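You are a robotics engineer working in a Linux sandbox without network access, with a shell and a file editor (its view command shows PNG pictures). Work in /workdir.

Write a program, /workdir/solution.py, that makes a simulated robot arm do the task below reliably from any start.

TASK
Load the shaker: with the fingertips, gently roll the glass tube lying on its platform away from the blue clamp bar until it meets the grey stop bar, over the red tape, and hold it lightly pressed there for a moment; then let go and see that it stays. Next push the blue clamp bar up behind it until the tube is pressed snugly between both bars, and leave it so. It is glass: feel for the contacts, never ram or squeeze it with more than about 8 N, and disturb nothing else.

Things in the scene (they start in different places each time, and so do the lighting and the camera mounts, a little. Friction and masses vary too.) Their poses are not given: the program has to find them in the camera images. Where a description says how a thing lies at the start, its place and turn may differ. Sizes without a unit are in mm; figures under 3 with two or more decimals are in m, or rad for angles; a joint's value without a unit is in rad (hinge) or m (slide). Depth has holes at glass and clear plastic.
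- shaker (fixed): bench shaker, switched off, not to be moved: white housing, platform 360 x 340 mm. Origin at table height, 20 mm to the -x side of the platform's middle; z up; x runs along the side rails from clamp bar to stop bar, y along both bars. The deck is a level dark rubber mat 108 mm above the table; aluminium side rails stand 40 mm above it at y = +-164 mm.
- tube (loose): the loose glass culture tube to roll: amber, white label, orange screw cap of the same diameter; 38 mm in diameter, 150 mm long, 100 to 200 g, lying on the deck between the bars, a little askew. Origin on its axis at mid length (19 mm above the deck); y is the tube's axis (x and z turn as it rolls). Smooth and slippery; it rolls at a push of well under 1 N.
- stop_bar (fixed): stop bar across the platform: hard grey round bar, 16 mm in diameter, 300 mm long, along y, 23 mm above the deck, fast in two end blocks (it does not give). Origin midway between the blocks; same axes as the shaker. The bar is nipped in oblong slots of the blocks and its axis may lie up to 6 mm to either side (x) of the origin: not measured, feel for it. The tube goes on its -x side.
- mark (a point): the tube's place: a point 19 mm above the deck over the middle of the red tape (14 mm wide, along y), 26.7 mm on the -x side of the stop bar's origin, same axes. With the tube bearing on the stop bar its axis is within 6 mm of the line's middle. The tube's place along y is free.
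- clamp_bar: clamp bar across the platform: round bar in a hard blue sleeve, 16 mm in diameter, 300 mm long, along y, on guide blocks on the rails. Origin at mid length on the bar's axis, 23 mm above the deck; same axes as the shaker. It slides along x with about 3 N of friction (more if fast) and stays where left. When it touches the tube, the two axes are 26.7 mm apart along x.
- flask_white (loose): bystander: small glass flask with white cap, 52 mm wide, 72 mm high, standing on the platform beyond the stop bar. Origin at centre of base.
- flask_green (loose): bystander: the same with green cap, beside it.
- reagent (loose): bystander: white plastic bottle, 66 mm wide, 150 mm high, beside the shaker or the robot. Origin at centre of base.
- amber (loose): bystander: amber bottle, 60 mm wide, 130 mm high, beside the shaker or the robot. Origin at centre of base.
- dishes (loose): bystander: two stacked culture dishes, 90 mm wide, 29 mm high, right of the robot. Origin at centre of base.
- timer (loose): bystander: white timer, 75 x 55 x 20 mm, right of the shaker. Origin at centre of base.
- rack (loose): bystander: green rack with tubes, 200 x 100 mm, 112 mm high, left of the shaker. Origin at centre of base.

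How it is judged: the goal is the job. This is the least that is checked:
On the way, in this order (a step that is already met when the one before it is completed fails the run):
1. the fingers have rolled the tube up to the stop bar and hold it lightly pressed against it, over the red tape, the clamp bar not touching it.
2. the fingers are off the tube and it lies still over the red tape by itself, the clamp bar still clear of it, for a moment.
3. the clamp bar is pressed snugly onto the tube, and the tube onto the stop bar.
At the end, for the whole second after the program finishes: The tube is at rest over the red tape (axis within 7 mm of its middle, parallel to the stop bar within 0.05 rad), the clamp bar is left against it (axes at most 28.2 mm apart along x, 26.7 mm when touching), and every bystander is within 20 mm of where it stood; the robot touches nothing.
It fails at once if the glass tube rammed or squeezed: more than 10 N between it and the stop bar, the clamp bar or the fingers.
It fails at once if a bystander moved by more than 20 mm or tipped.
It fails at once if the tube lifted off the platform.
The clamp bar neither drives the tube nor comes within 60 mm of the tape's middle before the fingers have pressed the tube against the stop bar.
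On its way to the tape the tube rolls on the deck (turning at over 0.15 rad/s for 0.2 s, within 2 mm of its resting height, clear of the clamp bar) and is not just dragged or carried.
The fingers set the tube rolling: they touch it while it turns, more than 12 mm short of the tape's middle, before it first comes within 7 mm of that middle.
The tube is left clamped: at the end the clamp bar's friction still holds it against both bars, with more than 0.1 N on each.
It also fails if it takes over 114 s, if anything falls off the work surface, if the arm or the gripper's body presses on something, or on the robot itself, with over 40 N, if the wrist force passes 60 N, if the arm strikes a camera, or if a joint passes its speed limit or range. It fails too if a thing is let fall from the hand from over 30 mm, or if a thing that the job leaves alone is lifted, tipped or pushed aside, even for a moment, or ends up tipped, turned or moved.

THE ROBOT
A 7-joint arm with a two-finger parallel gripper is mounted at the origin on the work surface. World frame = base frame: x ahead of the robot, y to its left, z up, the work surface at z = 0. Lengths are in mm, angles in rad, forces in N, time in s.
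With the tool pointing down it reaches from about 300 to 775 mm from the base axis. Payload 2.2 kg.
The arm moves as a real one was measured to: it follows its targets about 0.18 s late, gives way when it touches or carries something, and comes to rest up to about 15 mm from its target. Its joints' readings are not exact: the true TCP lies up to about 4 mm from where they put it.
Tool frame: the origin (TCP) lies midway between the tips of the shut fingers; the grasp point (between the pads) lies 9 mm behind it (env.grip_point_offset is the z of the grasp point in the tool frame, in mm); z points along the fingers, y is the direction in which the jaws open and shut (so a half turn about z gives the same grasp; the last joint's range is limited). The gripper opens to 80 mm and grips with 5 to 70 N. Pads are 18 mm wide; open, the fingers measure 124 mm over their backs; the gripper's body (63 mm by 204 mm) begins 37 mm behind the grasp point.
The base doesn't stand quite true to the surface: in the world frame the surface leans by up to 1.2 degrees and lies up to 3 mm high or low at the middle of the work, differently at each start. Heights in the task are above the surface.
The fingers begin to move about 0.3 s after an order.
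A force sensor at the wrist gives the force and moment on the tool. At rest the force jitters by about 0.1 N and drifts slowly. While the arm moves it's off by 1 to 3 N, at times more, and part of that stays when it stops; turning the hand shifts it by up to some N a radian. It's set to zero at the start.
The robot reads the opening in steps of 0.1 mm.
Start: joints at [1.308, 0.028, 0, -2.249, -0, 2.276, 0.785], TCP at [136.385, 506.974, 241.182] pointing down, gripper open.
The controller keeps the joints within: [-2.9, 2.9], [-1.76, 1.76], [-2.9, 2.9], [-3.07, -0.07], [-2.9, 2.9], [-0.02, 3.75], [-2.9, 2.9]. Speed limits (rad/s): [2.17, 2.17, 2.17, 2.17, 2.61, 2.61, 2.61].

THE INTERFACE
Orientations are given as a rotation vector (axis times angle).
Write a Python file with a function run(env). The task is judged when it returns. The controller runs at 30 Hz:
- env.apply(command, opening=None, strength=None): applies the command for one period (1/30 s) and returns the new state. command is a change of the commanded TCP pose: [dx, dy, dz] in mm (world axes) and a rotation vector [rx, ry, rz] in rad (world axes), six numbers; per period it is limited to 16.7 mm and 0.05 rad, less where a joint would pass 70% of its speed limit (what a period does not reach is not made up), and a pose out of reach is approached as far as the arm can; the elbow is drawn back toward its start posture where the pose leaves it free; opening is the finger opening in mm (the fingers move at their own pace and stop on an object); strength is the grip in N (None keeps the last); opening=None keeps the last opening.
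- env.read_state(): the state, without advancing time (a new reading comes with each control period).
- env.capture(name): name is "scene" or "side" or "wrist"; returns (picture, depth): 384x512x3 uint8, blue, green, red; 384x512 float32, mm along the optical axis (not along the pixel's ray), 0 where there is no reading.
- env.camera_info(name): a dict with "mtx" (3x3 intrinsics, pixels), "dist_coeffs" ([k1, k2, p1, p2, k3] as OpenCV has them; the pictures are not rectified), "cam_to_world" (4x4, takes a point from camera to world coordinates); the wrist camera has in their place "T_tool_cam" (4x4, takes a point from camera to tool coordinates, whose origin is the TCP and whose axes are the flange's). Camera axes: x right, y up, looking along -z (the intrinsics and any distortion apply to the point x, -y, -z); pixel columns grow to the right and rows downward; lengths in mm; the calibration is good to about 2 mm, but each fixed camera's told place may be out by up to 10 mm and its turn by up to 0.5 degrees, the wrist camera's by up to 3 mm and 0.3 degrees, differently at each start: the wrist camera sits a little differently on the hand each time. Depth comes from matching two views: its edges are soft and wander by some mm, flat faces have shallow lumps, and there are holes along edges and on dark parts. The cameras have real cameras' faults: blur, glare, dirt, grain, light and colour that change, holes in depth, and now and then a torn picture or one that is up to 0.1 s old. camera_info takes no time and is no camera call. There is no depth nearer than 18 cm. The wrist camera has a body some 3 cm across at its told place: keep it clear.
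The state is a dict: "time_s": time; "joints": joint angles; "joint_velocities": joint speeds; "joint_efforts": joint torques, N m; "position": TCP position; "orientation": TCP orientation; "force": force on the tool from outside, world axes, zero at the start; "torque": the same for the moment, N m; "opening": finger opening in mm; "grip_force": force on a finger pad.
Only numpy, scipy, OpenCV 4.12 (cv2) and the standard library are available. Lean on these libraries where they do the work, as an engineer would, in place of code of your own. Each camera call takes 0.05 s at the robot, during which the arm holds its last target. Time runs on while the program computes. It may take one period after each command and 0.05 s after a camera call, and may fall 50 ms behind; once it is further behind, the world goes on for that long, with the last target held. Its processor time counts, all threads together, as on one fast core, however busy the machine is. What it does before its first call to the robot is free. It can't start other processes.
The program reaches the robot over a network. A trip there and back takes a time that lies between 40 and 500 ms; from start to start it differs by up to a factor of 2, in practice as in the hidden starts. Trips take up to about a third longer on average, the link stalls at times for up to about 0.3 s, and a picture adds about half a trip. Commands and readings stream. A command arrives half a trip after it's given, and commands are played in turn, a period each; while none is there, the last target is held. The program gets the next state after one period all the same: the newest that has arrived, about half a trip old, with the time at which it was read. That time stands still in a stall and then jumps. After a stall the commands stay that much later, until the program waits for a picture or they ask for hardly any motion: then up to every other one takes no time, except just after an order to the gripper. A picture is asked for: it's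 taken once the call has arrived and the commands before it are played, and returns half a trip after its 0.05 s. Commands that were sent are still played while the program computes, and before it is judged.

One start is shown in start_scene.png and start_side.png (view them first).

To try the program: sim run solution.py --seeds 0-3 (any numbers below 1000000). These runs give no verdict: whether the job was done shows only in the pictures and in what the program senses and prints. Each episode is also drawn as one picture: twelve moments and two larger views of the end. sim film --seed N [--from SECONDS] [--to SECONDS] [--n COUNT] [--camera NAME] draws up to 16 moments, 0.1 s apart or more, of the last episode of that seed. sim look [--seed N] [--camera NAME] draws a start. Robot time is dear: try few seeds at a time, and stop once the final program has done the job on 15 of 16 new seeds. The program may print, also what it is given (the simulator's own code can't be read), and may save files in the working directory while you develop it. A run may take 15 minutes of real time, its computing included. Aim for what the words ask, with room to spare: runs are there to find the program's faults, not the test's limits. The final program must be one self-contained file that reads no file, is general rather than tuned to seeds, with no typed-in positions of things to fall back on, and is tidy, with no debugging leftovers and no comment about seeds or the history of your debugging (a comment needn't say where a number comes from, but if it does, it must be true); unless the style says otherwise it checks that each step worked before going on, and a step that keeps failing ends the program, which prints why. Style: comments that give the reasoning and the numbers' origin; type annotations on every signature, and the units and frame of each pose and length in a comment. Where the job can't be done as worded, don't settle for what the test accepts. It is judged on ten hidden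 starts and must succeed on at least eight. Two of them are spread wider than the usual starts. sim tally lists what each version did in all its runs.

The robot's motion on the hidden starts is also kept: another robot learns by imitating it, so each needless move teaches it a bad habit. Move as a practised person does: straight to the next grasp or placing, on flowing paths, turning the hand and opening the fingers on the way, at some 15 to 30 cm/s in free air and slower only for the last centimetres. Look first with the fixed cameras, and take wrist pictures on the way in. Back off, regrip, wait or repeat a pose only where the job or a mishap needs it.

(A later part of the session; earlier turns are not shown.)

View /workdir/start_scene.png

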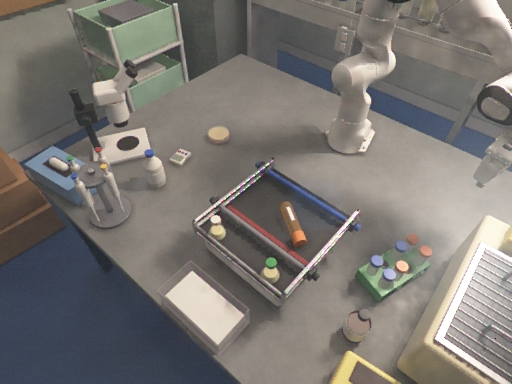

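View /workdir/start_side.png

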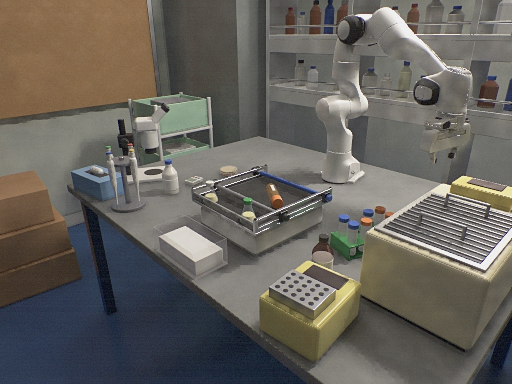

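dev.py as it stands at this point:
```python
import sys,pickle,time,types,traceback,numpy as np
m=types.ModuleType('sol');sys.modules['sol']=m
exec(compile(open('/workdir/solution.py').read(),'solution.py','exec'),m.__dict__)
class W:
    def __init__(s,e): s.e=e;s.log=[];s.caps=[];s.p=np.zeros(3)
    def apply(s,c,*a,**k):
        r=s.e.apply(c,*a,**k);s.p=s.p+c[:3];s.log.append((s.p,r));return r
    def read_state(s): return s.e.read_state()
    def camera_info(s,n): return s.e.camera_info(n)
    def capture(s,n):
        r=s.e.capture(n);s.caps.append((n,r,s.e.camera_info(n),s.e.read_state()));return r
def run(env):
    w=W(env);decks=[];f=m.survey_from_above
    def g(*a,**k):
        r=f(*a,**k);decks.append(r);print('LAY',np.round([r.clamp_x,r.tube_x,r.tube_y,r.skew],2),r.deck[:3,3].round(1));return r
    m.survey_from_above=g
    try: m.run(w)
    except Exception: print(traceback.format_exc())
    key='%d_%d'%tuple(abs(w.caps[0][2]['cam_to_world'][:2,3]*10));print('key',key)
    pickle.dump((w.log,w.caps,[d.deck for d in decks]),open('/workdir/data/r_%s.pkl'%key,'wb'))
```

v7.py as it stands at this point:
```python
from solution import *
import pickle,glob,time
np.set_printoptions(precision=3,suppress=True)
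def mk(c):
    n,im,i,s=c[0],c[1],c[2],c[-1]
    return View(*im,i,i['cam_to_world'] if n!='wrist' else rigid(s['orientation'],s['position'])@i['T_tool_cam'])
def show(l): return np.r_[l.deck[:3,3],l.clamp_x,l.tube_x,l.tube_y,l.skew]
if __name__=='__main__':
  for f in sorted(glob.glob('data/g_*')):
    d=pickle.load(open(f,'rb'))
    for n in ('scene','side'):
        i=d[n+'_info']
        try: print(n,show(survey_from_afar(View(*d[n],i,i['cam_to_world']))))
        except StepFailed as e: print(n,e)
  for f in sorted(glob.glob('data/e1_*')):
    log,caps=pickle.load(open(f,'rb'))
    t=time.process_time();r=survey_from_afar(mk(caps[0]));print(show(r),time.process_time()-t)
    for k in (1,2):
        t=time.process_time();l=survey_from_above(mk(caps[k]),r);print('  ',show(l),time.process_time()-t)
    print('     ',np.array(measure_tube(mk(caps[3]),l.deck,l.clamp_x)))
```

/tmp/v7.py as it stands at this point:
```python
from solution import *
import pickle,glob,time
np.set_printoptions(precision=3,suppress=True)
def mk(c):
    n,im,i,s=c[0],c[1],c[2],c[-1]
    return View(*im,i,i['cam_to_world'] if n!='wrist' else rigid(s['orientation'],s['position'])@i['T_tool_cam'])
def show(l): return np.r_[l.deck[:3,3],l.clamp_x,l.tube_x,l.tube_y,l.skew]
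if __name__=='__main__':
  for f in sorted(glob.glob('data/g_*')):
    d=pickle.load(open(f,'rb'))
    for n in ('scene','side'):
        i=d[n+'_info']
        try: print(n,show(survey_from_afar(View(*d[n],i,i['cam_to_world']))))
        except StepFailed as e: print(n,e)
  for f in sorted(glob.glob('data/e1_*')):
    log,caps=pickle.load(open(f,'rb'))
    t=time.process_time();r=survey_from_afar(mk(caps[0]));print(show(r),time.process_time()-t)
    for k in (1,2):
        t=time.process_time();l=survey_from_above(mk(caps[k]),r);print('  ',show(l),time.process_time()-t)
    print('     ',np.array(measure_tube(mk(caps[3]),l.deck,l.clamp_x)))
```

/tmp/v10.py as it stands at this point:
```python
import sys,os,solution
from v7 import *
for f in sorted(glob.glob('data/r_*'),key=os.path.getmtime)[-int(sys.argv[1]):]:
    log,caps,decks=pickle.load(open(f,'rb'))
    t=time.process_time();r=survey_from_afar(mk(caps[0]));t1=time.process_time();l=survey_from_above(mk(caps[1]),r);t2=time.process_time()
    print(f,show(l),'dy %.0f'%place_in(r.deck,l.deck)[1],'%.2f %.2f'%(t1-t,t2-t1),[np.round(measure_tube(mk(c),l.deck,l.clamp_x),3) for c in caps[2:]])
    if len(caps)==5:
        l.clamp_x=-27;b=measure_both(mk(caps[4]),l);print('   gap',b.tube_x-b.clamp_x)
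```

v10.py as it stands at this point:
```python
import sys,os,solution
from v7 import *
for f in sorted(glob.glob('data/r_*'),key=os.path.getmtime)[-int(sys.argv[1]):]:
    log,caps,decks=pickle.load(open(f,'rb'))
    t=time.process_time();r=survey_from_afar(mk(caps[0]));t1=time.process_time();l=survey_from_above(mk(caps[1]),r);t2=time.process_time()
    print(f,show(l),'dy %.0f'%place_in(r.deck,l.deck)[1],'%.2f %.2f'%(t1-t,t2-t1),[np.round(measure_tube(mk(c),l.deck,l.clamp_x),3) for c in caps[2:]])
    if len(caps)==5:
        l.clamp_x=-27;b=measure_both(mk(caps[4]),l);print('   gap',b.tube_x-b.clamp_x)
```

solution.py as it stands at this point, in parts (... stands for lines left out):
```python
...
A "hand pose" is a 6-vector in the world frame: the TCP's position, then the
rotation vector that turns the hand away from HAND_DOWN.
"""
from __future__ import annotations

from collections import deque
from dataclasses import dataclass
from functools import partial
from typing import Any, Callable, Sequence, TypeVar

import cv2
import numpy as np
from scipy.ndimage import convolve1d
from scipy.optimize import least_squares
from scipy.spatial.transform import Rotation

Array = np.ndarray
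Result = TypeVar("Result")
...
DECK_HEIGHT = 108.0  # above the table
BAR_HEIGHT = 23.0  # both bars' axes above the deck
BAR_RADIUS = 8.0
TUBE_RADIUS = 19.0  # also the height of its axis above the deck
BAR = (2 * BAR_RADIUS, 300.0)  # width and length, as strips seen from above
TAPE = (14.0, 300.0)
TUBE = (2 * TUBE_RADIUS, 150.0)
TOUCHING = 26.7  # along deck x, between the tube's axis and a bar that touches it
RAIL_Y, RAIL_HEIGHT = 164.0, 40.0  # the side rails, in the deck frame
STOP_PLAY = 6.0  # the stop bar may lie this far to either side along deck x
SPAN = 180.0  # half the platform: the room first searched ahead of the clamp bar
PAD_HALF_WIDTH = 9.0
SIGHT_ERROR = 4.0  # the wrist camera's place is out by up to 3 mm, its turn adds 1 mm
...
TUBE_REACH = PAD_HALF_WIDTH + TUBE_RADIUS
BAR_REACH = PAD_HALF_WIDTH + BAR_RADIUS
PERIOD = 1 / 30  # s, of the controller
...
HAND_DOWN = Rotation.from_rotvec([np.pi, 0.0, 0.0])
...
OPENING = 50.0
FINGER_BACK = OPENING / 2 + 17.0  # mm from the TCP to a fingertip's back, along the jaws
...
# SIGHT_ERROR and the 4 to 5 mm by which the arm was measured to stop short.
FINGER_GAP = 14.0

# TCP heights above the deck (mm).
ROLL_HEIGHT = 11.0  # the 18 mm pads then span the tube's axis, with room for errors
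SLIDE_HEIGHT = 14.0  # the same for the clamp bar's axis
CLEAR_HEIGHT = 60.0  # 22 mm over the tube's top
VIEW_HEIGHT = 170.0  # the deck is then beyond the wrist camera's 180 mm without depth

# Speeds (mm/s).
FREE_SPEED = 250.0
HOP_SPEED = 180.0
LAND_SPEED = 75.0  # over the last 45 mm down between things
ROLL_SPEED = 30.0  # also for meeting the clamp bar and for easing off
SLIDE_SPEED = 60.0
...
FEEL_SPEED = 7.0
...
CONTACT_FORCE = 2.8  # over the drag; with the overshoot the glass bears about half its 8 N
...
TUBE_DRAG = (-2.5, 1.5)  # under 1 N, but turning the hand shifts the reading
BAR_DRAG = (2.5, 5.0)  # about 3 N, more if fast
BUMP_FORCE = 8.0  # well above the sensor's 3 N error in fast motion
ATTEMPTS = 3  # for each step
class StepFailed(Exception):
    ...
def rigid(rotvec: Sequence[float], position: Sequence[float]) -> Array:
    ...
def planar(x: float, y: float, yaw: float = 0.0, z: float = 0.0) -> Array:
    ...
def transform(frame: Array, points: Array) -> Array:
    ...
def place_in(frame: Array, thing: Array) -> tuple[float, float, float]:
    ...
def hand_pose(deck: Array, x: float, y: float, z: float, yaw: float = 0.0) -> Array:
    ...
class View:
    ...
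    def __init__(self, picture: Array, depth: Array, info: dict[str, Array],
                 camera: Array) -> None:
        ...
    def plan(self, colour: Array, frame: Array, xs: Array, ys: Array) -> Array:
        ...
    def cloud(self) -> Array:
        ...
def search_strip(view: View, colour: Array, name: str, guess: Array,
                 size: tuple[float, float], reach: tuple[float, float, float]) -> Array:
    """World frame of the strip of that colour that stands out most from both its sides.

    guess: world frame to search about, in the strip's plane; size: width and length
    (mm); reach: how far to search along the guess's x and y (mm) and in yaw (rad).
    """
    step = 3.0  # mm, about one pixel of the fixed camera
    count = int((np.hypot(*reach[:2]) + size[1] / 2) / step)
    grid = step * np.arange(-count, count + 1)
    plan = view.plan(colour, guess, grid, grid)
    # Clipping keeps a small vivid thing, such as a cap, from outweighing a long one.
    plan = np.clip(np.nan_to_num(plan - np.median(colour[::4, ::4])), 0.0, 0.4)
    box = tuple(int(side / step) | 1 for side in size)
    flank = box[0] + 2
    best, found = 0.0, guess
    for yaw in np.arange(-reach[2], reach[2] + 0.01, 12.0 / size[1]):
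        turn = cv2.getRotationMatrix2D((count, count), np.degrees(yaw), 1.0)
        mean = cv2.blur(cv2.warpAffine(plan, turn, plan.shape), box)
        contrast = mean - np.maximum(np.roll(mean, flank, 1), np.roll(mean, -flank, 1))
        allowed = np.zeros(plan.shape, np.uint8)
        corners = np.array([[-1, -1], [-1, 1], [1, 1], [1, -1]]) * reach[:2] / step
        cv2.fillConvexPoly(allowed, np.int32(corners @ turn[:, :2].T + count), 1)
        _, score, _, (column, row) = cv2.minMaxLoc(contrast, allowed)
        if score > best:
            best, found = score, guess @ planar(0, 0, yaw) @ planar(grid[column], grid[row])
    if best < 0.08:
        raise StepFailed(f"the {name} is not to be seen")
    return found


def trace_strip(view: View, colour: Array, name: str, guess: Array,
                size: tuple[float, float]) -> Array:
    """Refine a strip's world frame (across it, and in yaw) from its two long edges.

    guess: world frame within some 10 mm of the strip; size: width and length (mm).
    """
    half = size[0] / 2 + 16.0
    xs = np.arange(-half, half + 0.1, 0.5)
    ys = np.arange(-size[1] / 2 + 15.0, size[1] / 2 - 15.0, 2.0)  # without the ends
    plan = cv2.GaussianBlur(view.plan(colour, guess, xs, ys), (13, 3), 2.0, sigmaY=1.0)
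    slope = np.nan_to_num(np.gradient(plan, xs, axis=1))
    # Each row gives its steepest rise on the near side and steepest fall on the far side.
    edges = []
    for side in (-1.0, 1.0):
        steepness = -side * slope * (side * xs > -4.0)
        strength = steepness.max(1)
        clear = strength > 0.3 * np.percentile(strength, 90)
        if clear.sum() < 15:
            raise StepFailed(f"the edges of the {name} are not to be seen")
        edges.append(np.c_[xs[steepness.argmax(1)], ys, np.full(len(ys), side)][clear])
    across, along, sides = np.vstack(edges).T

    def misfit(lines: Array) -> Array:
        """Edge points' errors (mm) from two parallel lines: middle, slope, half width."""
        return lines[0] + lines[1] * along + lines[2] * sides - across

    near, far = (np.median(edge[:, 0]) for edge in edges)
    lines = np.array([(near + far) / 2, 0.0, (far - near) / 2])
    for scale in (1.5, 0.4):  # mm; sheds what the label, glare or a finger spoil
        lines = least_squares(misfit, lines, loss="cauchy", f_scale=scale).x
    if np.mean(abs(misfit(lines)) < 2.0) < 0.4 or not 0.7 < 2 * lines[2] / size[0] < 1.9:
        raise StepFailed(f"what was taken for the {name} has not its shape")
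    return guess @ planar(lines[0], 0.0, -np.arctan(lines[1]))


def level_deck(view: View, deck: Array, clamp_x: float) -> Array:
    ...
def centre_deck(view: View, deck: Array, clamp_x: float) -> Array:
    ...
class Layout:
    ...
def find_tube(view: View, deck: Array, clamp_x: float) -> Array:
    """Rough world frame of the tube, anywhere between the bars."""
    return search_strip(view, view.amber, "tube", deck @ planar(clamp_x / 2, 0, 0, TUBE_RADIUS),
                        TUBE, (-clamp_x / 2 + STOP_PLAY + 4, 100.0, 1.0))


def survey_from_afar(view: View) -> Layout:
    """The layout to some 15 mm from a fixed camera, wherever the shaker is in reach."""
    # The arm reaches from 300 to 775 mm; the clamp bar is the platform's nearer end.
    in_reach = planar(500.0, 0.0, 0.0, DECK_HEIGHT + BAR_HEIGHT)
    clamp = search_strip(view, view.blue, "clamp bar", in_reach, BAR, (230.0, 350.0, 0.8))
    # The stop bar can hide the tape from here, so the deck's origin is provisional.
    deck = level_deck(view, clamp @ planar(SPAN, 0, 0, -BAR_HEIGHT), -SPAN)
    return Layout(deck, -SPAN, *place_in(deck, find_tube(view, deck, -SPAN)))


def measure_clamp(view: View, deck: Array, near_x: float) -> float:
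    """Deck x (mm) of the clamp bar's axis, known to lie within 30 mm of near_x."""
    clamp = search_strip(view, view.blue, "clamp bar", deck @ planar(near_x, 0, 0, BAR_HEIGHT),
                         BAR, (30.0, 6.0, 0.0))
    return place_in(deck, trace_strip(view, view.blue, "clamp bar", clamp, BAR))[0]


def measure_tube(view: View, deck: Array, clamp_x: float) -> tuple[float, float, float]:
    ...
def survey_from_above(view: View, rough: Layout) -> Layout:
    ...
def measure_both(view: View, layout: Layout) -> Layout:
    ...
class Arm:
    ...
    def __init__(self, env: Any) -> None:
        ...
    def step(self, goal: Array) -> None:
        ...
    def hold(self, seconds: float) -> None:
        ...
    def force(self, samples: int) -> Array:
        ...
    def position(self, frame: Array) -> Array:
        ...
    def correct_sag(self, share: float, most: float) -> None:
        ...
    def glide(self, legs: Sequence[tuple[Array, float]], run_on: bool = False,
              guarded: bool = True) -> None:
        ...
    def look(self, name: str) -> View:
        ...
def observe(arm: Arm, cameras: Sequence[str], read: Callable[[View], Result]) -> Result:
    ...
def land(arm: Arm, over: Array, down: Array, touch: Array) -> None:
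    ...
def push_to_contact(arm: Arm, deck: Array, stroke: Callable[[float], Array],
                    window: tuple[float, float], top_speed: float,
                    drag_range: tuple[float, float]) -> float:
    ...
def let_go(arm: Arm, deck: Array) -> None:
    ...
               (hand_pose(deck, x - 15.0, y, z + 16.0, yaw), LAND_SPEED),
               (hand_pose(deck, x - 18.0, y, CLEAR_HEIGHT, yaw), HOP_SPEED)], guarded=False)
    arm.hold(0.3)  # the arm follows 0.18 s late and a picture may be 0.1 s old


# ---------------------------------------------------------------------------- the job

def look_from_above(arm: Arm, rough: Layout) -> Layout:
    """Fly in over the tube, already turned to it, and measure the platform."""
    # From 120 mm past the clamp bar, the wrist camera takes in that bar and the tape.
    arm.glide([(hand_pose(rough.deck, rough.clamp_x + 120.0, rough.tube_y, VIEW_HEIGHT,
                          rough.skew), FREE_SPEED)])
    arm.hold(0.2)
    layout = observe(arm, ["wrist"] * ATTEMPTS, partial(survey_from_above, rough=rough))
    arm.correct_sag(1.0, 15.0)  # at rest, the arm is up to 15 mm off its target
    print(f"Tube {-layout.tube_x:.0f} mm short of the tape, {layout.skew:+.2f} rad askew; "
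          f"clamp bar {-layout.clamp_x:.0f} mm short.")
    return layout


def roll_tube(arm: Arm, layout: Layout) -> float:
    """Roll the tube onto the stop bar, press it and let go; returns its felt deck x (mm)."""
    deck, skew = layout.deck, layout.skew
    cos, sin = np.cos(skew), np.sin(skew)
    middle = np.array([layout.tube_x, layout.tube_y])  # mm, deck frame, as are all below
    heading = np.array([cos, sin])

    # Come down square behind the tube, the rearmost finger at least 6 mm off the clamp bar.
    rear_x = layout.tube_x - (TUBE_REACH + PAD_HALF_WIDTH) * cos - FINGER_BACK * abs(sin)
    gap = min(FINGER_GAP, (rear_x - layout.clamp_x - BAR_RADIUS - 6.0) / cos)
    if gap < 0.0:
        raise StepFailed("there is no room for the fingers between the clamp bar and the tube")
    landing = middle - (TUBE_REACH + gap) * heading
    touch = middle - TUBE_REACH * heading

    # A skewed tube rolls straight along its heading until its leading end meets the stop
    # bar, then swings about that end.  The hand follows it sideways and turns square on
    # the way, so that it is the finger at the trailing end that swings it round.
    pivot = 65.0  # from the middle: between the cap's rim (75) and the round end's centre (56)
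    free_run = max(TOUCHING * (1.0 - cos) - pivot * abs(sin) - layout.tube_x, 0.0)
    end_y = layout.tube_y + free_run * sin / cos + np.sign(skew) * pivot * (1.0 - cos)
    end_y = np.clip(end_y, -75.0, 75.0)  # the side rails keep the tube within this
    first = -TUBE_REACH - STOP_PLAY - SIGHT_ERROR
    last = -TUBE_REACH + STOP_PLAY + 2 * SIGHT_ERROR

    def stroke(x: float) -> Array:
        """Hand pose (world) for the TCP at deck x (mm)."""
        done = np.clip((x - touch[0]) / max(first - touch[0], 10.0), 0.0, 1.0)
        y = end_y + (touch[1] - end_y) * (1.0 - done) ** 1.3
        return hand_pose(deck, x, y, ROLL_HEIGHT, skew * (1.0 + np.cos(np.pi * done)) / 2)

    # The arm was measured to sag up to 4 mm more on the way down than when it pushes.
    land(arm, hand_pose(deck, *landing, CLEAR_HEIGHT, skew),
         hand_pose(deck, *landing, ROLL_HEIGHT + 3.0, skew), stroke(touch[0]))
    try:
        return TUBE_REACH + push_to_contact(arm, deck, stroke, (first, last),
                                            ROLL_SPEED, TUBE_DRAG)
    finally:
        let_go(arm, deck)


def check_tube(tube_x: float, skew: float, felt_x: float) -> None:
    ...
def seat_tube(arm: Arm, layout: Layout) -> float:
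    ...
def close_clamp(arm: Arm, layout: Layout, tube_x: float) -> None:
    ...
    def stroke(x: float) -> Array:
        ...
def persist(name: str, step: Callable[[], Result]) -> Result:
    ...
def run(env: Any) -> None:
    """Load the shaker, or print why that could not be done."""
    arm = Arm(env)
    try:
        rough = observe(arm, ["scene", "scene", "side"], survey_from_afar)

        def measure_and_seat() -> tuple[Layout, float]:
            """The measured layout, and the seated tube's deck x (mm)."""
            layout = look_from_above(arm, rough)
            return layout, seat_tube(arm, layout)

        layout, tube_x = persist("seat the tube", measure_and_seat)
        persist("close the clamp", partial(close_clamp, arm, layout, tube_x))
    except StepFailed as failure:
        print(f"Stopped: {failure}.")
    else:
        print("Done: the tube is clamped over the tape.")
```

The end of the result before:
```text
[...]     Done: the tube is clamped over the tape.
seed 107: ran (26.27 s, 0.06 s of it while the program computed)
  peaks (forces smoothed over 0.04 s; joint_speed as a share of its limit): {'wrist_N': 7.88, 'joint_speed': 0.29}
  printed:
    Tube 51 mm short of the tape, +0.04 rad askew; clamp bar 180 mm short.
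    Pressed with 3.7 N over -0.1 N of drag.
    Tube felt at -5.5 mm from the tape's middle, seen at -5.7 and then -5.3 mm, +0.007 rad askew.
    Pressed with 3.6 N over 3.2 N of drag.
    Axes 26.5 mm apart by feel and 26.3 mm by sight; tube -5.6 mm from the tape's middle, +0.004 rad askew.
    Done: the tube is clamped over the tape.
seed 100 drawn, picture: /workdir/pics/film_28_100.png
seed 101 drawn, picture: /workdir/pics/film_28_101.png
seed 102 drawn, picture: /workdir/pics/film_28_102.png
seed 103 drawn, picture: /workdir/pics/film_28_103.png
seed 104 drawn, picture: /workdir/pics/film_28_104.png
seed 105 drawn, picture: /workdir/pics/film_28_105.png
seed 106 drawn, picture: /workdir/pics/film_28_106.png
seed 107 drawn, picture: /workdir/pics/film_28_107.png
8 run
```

```bash
cd /workdir; sim run dev.py --seeds 105 | tail -3; cat > v12.py <<'E'
import os,solution
from v7 import *
f=sorted(glob.glob('data/r_*'),key=os.path.getmtime)[-1]
log,caps,decks=pickle.load(open(f,'rb'))
r=survey_from_afar(mk(caps[0]));print(show(r));v=mk(caps[1])
D=level_deck(v,r.deck,r.clamp_x)
g=search_strip(v,v.blue,'c',D@planar(-180,0,0,23),BAR,(30,6,0.));print(place_in(D,g))
p=v.plan(v.blue,g,np.arange(-40,40,.7),np.arange(-134,134,.7))
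p=cv2.applyColorMap(np.clip(np.nan_to_num(p)*120+60,0,255).astype(np.uint8),cv2.COLORMAP_TURBO)
cv2.imwrite('a.png',cv2.resize(np.hstack([caps[0][1][0][:383],caps[1][1][0][:383],p[:383]]),None,fx=1.6,fy=1.6))
E
python3 v12.py
```

View /workdir/a.png

```text
    key 10861_4033
seed 105 drawn, picture: /workdir/pics/film_29_105.png
1 run
[ 617.743  133.816  120.439 -180.     -73.692  -32.374    0.04 ]
(np.float64(-159.00000000000006), np.float64(-5.999999999999972), np.float64(9.609764057266838e-19))
```

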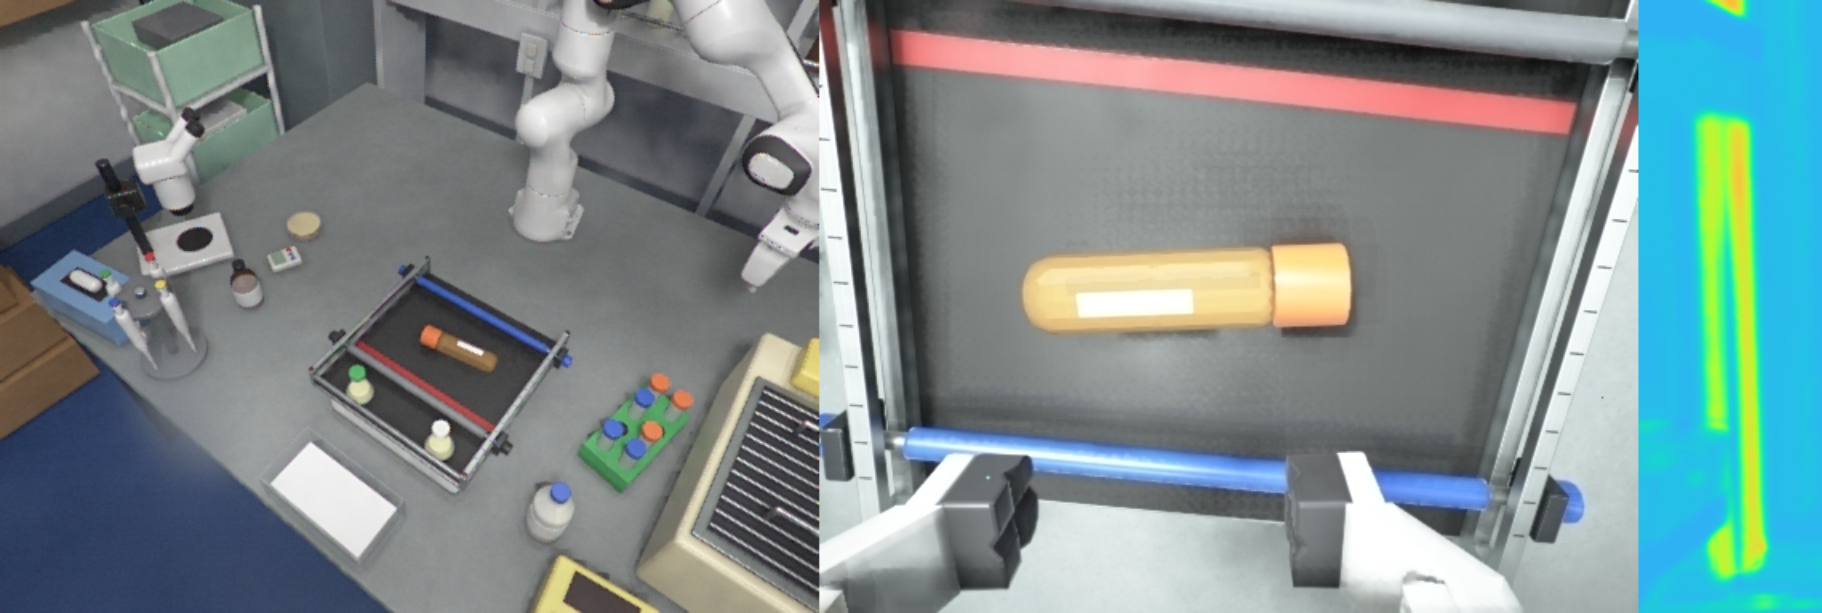

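```bash
cd /workdir; python3 - <<'E'
s=open('solution.py').read()
def rep(a,b):
    global s
    assert s.count(a)==1,a
    s=s.replace(a,b)
rep('''    plan = cv2.GaussianBlur(view.plan(colour, guess, xs, ys), (13, 3), 2.0, sigmaY=1.0)
''','''    plan = view.plan(colour, guess, xs, ys)
    # A glint runs along a round thing as a colourless streak: fill those up to 12 mm wide.
    filled = cv2.morphologyEx(np.nan_to_num(plan, nan=-9.0), cv2.MORPH_CLOSE, np.ones((1, 25)))
    plan = cv2.GaussianBlur(np.where(np.isnan(plan), plan, filled), (13, 3), 2.0, sigmaY=1.0)
''')
rep("within 30 mm of near_x","within 50 mm of near_x");rep("BAR, (30.0, 6.0, 0.0))","BAR, (50.0, 6.0, 0.0))")
rep("The layout to some 15 mm from","The layout to some 20 mm from")
rep("VIEW_HEIGHT = 170.0  # the deck is then beyond the wrist camera's 180 mm without depth","VIEW_HEIGHT = 180.0  # the deck is then well beyond the wrist camera's least range for depth")
rep('''def look_from_above(arm: Arm, rough: Layout) -> Layout:
    """Fly in over the tube, already turned to it, and measure the platform."""
    # From 120 mm past the clamp bar, the wrist camera takes in that bar and the tape.
    arm.glide([(hand_pose(rough.deck, rough.clamp_x + 120.0, rough.tube_y, VIEW_HEIGHT,
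                          rough.skew), FREE_SPEED)])
    arm.hold(0.2)
    layout = observe(arm, ["wrist"] * ATTEMPTS, partial''','''def look_from_above(arm: Arm, rough: Layout, height: float) -> Layout:
    """Fly in to a height (mm) over the deck, turned to the tube, and measure the platform."""
    # The wrist camera looks back at the fingers.  From 0.7 of the height past the clamp
    # bar, it takes in both that bar and the tape.
    arm.glide([(hand_pose(rough.deck, rough.clamp_x + 0.7 * height, rough.tube_y, height,
                          rough.skew), FREE_SPEED)])
    arm.hold(0.2)
    layout = observe(arm, ["wrist", "wrist"], partial''')
rep('''survey_from_afar)

        def''','''survey_from_afar)
        # A further attempt looks from higher up, which shows more and moves the glare.
        heights = count(VIEW_HEIGHT, 40.0)

        def''')
rep("look_from_above(arm, rough)","look_from_above(arm, rough, next(heights))")
rep("from functools import partial\n","from functools import partial\nfrom itertools import count\n")
rep("    count = int((np.hypot","    centre = int((np.hypot")
rep("np.arange(-count, count + 1)","np.arange(-centre, centre + 1)");rep("((count, count),","((centre, centre),");rep(".T + count)",".T + centre)")
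open('solution.py','w').write(s)
E
sed 's/^    if best < 0.08:/    print("      score",name,round(best,2))\n    if best < 0.08:/; s/^    if np.mean(abs(misfit/    print("      fit",name,np.mean(abs(misfit(lines)) < 2.0).round(2),(2*lines[2]\/size[0]).round(2))\n&/' solution.py > /tmp/solution.py; sed -i 's/for c in caps\[2:\]/for c in caps[2:5]/' v10.py; cp v7.py v10.py /tmp/; python3 /tmp/v10.py 5 > /tmp/o; python3 /tmp/v7.py >> /tmp/o; grep -v '^      [sf]' /tmp/o; grep '^      [sf]' /tmp/o | sort | uniq | awk '{k=$1" "$2; $1="";$2=""; a[k]=a[k]" |"$0} END{for(k in a)print k,a[k]}'
```

View /workdir/pics/film_28_106.png

```text
data/r_10831_3785.pkl [ 620.677  160.801  110.053 -166.069  -79.667  -24.796   -0.438] dy 12 0.09 0.04 [array([ -6.12 , -47.963,   0.003]), array([ -5.452, -47.936,   0.003]), array([ -6.19 , -50.968,   0.008])]
   gap 26.337714858702725
data/r_11015_4269.pkl [ 628.27    97.423  108.683 -191.86   -82.666   21.158   -0.297] dy 10 0.09 0.04 [array([2.658, 0.943, 0.003]), array([3.099, 0.961, 0.003]), array([ 3.181, -2.038,  0.006])]
   gap 26.69849735453863
data/r_10945_3856.pkl [ 621.547  156.448  107.105 -193.671 -102.144    5.046    0.192] dy -6 0.08 0.04 [array([-0.181, 20.151, -0.009]), array([ 0.396, 20.128, -0.008]), array([-0.183, 20.151, -0.008])]
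   gap 26.455946930219625
data/r_10891_4008.pkl [ 616.518 -136.596  107.242 -188.169 -109.279  -53.202    0.115] dy -17 0.09 0.04 [array([ -4.307, -41.443,   0.006]), array([ -3.617, -44.418,   0.004]), array([ -4.39 , -41.446,  -0.001])]
   gap 25.673149591280776
data/r_10861_4033.pkl [ 648.044  135.034  110.139 -190.102  -94.818  -36.233    0.143] dy 0 0.10 0.04 [array([-94.509, -39.217,   0.141]), array([-94.522, -39.219,   0.141]), array([-94.468, -39.212,   0.142])]
scene [ 635.      42.     106.398 -180.     -87.394    9.122   -0.6  ]
side [ 626.      30.     116.643 -180.     -78.581   33.205   -0.68 ]
scene [ 593.132 -159.686  110.133 -180.     -93.533   17.903    0.36 ]
side there is too little depth on the deck
scene [ 611.58  -118.288   99.922 -180.    -107.722  -53.506    0.12 ]
side [ 642.153 -117.144   94.496 -180.    -124.052  -49.401    0.04 ]
scene [ 615.037  160.958   99.372 -180.     -93.338    2.619    0.12 ]
side [ 607.755  119.995  112.098 -180.     -78.915   35.918    0.2  ]
scene [ 598.497   93.291  118.224 -180.     -62.752   29.624   -0.28 ]
side [ 610.218   75.61   105.75  -180.     -66.427   49.41    -0.28 ]
scene [ 626.617  147.906  113.038 -180.     -88.405  -10.698   -0.44 ]
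side [ 632.258  153.834  108.309 -180.     -81.056   15.621   -0.52 ]
[ 611.58  -118.288   99.922 -180.    -107.722  -53.506    0.12 ] 0.08607185900000003
   [ 615.968 -137.697  106.758 -188.127 -109.67   -50.23     0.112] 0.038551324000000164
   [ 615.807 -137.817  106.782 -188.19  -109.313  -53.204    0.113] 0.039207677000000274
      [-109.808  -44.199    0.122]
[ 635.      42.     106.398 -180.     -87.394    9.122   -0.6  ] 0.0809790979999998
   [ 637.073   42.623  111.046 -184.165  -88.743    8.874   -0.68 ] 0.030018494999999756
   [ 637.063   42.238  111.037 -184.2    -88.82     8.922   -0.678] 0.03227568500000011
      [-90.756  10.488  -0.67 ]
[ 593.132 -159.686  110.133 -180.     -93.533   17.903    0.36 ] 0.08594577899999978
   [ 616.884 -161.538  110.923 -190.426 -104.042    9.499    0.33 ] 0.037069727
   [ 616.445 -163.25   110.885 -190.37  -103.581    9.661    0.329] 0.033684955000000016
      [-102.152   10.199    0.331]
[ 615.037  160.958   99.372 -180.     -93.338    2.619    0.12 ] 0.10027564899999986
   [ 621.87   154.497  106.697 -193.7   -102.106    5.057    0.19 ] 0.03730310800000014
   [ 622.045  153.312  106.79  -193.749 -101.943    5.095    0.193] 0.035231558999999635
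      [-101.409    5.203    0.196]
fit red  |  tape 0.99 1.13 |  tape 0.99 1.15 |  tape 0.99 1.16 |  tape 1.0 1.12 |  tape 1.0 1.13 |  tape 1.0 1.14 |  tape 1.0 1.16 |  tape 1.0 1.19
fit clamp  |  bar 0.73 1.32 |  bar 0.81 1.33 |  bar 0.81 1.34 |  bar 0.87 1.42 |  bar 0.9 1.37 |  bar 0.91 1.34 |  bar 0.94 1.41 |  bar 0.95 1.37 |  bar 0.97 1.41 |  bar 0.97 1.42 |  bar 0.98 1.41 |  bar 0.99 1.27 |  bar 1.0 0.97 |  bar 1.0 0.99 |  bar 1.0 1.0 |  bar 1.0 1.02
score clamp  |  bar 0.15 |  bar 0.19 |  bar 0.2 |  bar 0.22 |  bar 0.23 |  bar 0.24 |  bar 0.25 |  bar 0.26 |  bar 0.27 |  bar 0.29 |  bar 0.3 |  bar 0.31 |  bar 0.32 |  bar 0.34
fit tube  |  0.77 0.97 |  0.77 0.98 |  0.78 1.1 |  0.82 1.11 |  0.87 1.02 |  0.88 1.11 |  0.9 1.1 |  0.93 1.09 |  0.96 1.1 |  0.98 1.06 |  1.0 0.99 |  1.0 1.0 |  1.0 1.01 |  1.0 1.02 |  1.0 1.03 |  1.0 1.04 |  1.0 1.06 |  1.0 1.08 |  1.0 1.11
score tube  |  0.17 |  0.18 |  0.19 |  0.2 |  0.21 |  0.22 |  0.23 |  0.24 |  0.25 |  0.26 |  0.27 |  0.28 |  0.29 |  0.3
score red  |  tape 0.3 |  tape 0.31 |  tape 0.32 |  tape 0.33 |  tape 0.34 |  tape 0.37 |  tape 0.38
```

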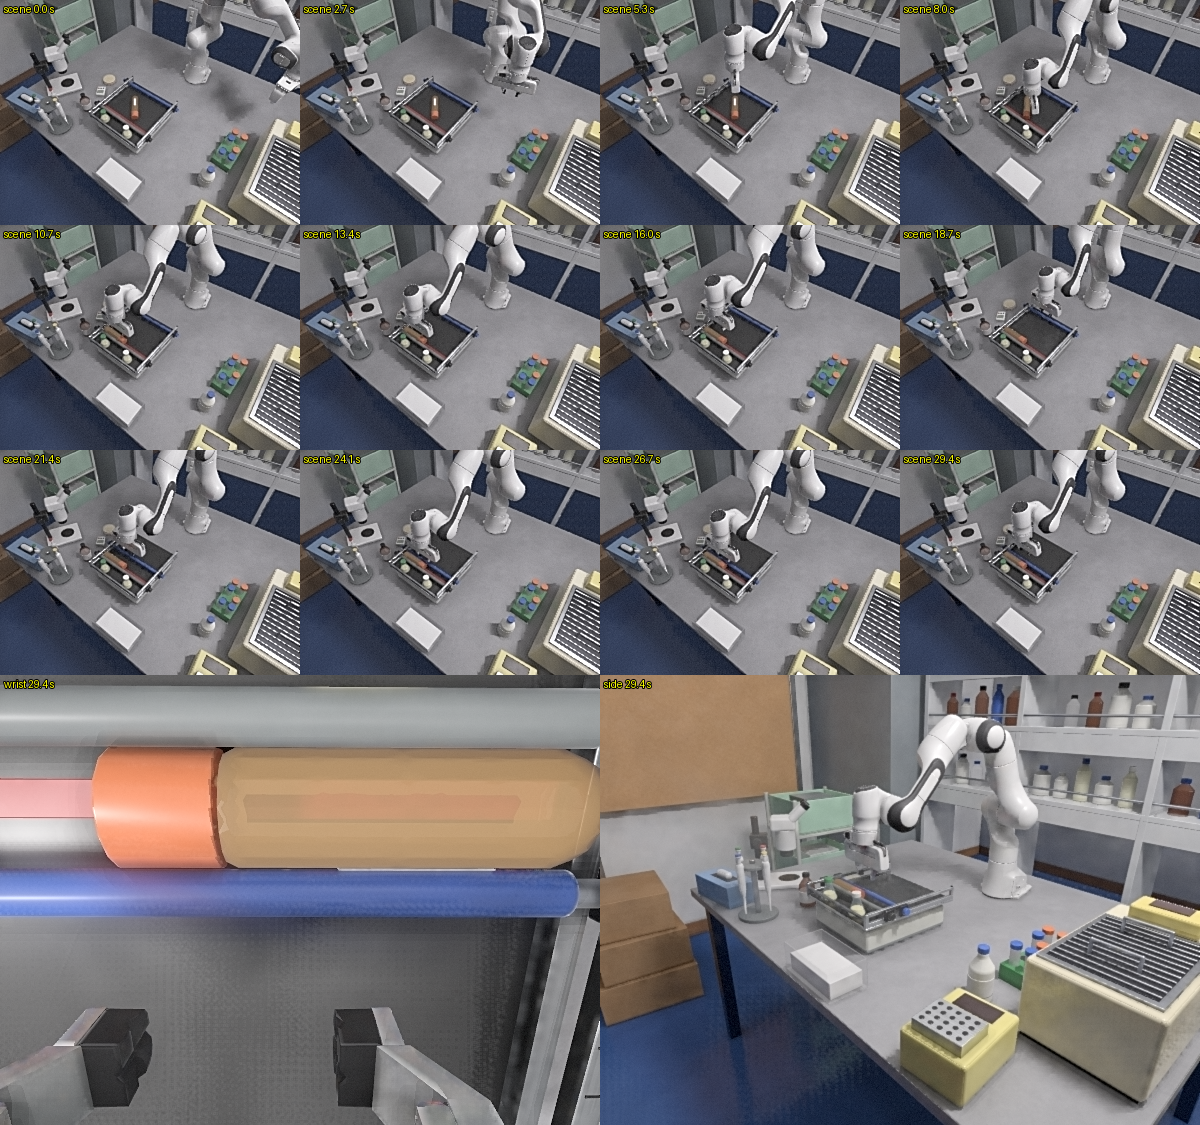

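```bash
cd /workdir; sim film --seed 106 --from 6.2 --to 12.2 --n 16 --camera wrist
```

```text
picture: /workdir/pics/part_1_106.png
```

View /workdir/pics/part_1_106.png

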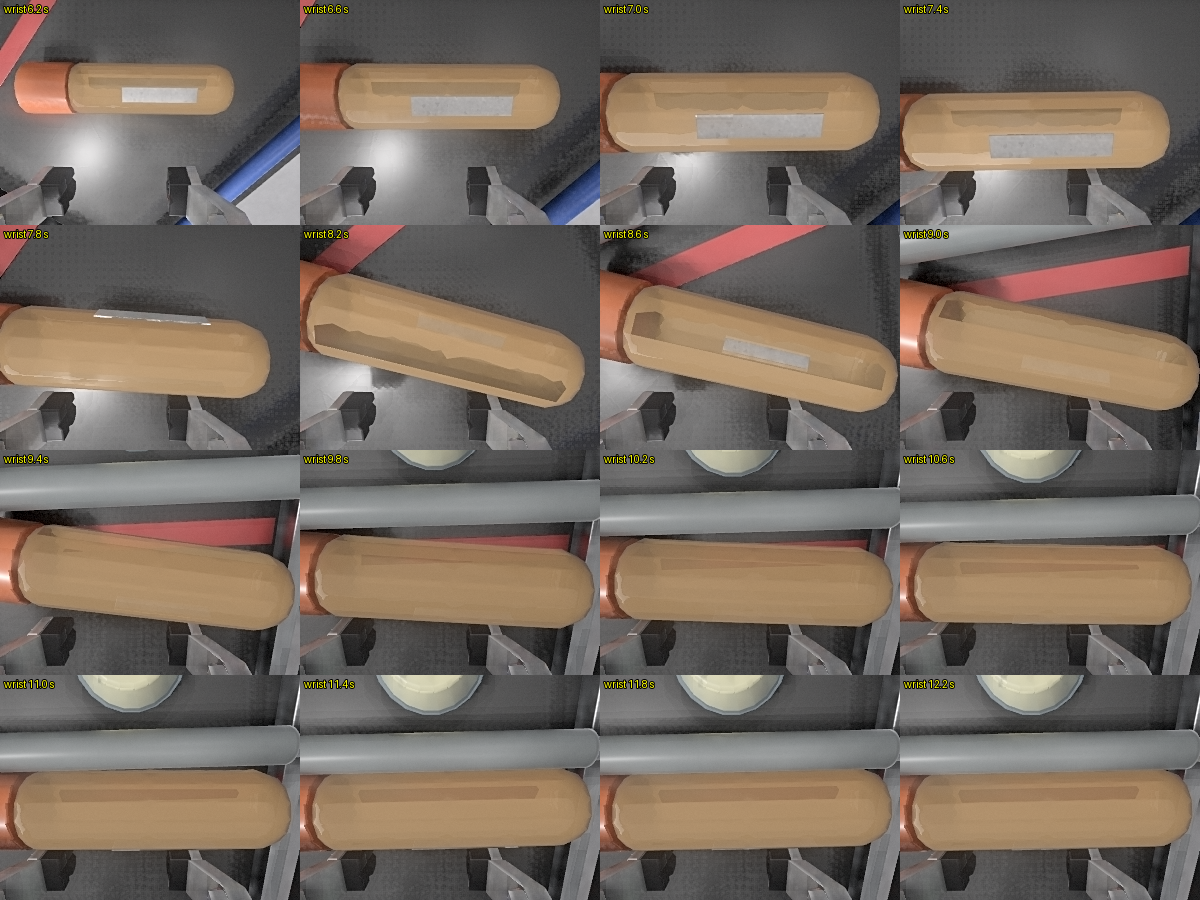

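```bash
cd /workdir; python3 - <<'E'
s=open('solution.py').read()
def rep(a,b):
    global s
    assert s.count(a)==1,a
    s=s.replace(a,b)
rep("100.0, 1.0))","100.0, 1.2))")
rep("    if best < 0.08:\n","    if best < 0.06:  # the real things were measured to stand out by 0.15 to 0.4\n")
rep('''        return TUBE_REACH + push_to_contact(arm, deck, stroke, (first, last),
                                            ROLL_SPEED, TUBE_DRAG)''','''        # That speed is along deck x; a skewed tube moves sideways as well.
        return TUBE_REACH + push_to_contact(arm, deck, stroke, (first, last),
                                            ROLL_SPEED * cos, TUBE_DRAG)''')
rep("# That speed is along deck x; a skewed tube moves sideways as well.","# The speed is along deck x, so it is less for a tube that also rolls sideways.")
open('solution.py','w').write(s)
E
awk 'length>100' solution.py; sim run solution.py --seeds 200-207 | cut -c1-200
```

```text
seed 200: ran (27.54 s, 0.05 s of it while the program computed)
  peaks (forces smoothed over 0.04 s; joint_speed as a share of its limit): {'wrist_N': 7.88, 'joint_speed': 0.29}
  printed:
    Tube 76 mm short of the tape, +0.40 rad askew; clamp bar 194 mm short.
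    Pressed with 3.8 N over -0.0 N of drag.
    Tube felt at -8.0 mm from the tape's middle, seen at -7.3 and then -6.7 mm, +0.004 rad askew.
    Pressed with 3.8 N over 3.1 N of drag.
    Axes 26.0 mm apart by feel and 26.5 mm by sight; tube -6.8 mm from the tape's middle, +0.001 rad askew.
    Done: the tube is clamped over the tape.
seed 201: ran (27.99 s, 0.05 s of it while the program computed)
  peaks (forces smoothed over 0.04 s; joint_speed as a share of its limit): {'wrist_N': 7.69, 'joint_speed': 0.3}
  printed:
    Tube 54 mm short of the tape, -0.21 rad askew; clamp bar 187 mm short.
    Pressed with 3.8 N over 0.3 N of drag.
    Tube felt at +4.0 mm from the tape's middle, seen at +2.9 and then +3.6 mm, +0.006 rad askew.
    Pressed with 3.4 N over 2.7 N of drag.
    Axes 26.5 mm apart by feel and 26.2 mm by sight; tube +3.2 mm from the tape's middle, -0.001 rad askew.
    Done: the tube is clamped over the tape.
seed 202: ran (27.82 s, 0.05 s of it while the program computed)
  peaks (forces smoothed over 0.04 s; joint_speed as a share of its limit): {'wrist_N': 7.83, 'joint_speed': 0.31}
  printed:
    Tube 89 mm short of the tape, -0.22 rad askew; clamp bar 175 mm short.
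    Pressed with 3.4 N over 0.5 N of drag.
    Tube felt at -2.7 mm from the tape's middle, seen at -5.2 and then -4.7 mm, -0.001 rad askew.
    Pressed with 3.5 N over 3.4 N of drag.
    Axes 26.4 mm apart by feel and 26.0 mm by sight; tube -5.1 mm from the tape's middle, +0.003 rad askew.
    Done: the tube is clamped over the tape.
seed 203: ran (29.13 s, 0.1 s of it while the program computed)
  peaks (forces smoothed over 0.04 s; joint_speed as a share of its limit): {'wrist_N': 8.52, 'joint_speed': 0.28}
  printed:
    Looking again: the tube is not to be seen.
    Looking again: the tube is not to be seen.
    Tube 63 mm short of the tape, -0.25 rad askew; clamp bar 177 mm short.
    Pressed with 3.4 N over 0.3 N of drag.
    Tube felt at +0.9 mm from the tape's middle, seen at -0.3 and then +0.4 mm, +0.004 rad askew.
    Pressed with 4.2 N over 3.0 N of drag.
    Axes 26.1 mm apart by feel and 26.6 mm by sight; tube +0.3 mm from the tape's middle, +0.013 rad askew.
    Done: the tube is clamped over the tape.
seed 204: ran (29.01 s, 0.05 s of it while the program computed)
  peaks (forces smoothed over 0.04 s; joint_speed as a share of its limit): {'wrist_N': 8.11, 'joint_speed': 0.3}
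  printed:
    Tube 69 mm short of the tape, -0.11 rad askew; clamp bar 169 mm short.
    Pressed with 3.7 N over -0.2 N of drag.
    Tube felt at +4.2 mm from the tape's middle, seen at +3.8 and then +4.5 mm, +0.002 rad askew.
    Pressed with 3.8 N over 3.3 N of drag.
    Axes 26.4 mm apart by feel and 26.5 mm by sight; tube +4.3 mm from the tape's middle, +0.004 rad askew.
    Done: the tube is clamped over the tape.
seed 205: ran (27.14 s, 0.05 s of it while the program computed)
  peaks (forces smoothed over 0.04 s; joint_speed as a share of its limit): {'wrist_N': 7.74, 'joint_speed': 0.3}
  printed:
    Tube 73 mm short of the tape, +0.09 rad askew; clamp bar 177 mm short.
    Pressed with 3.5 N over 0.5 N of drag.
    Tube felt at -5.5 mm from the tape's middle, seen at -3.0 and then -2.5 mm, +0.004 rad askew.
    Pressed with 3.4 N over 3.1 N of drag.
    Axes 26.8 mm apart by feel and 27.0 mm by sight; tube -2.4 mm from the tape's middle, +0.006 rad askew.
    Done: the tube is clamped over the tape.
seed 206: ran (28.87 s, 0.06 s of it while the program computed)
  peaks (forces smoothed over 0.04 s; joint_speed as a share of its limit): {'wrist_N': 7.56, 'joint_speed': 0.32}
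  printed:
    Tube 87 mm short of the tape, -0.55 rad askew; clamp bar 193 mm short.
    Pressed with 3.6 N over 0.3 N of drag.
    Tube felt at -1.3 mm from the tape's middle, seen at -0.4 and then +0.2 mm, +0.006 rad askew.
    Pressed with 3.5 N over 3.0 N of drag.
    Axes 26.2 mm apart by feel and 26.5 mm by sight; tube -0.0 mm from the tape's middle, +0.003 rad askew.
    Done: the tube is clamped over the tape.
seed 207: ran (29.28 s, 0.06 s of it while the program computed)
  peaks (forces smoothed over 0.04 s; joint_speed as a share of its limit): {'wrist_N': 8.21, 'joint_speed': 0.32}
  printed:
    Tube 99 mm short of the tape, +0.17 rad askew; clamp bar 188 mm short.
    Pressed with 3.8 N over 0.8 N of drag.
    Tube felt at -1.6 mm from the tape's middle, seen at +0.5 and then +1.2 mm, +0.001 rad askew.
    Pressed with 3.6 N over 3.2 N of drag.
    Axes 26.5 mm apart by feel and 26.9 mm by sight; tube +1.3 mm from the tape's middle, +0.003 rad askew.
    Done: the tube is clamped over the tape.
seed 200 drawn, picture: /workdir/pics/film_37_200.png
seed 201 drawn, picture: /workdir/pics/film_37_201.png
seed 202 drawn, picture: /workdir/pics/film_37_202.png
seed 203 drawn, picture: /workdir/pics/film_37_203.png
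seed 204 drawn, picture: /workdir/pics/film_37_204.png
seed 205 drawn, picture: /workdir/pics/film_37_205.png
seed 206 drawn, picture: /workdir/pics/film_37_206.png
seed 207 drawn, picture: /workdir/pics/film_37_207.png
8 run
```

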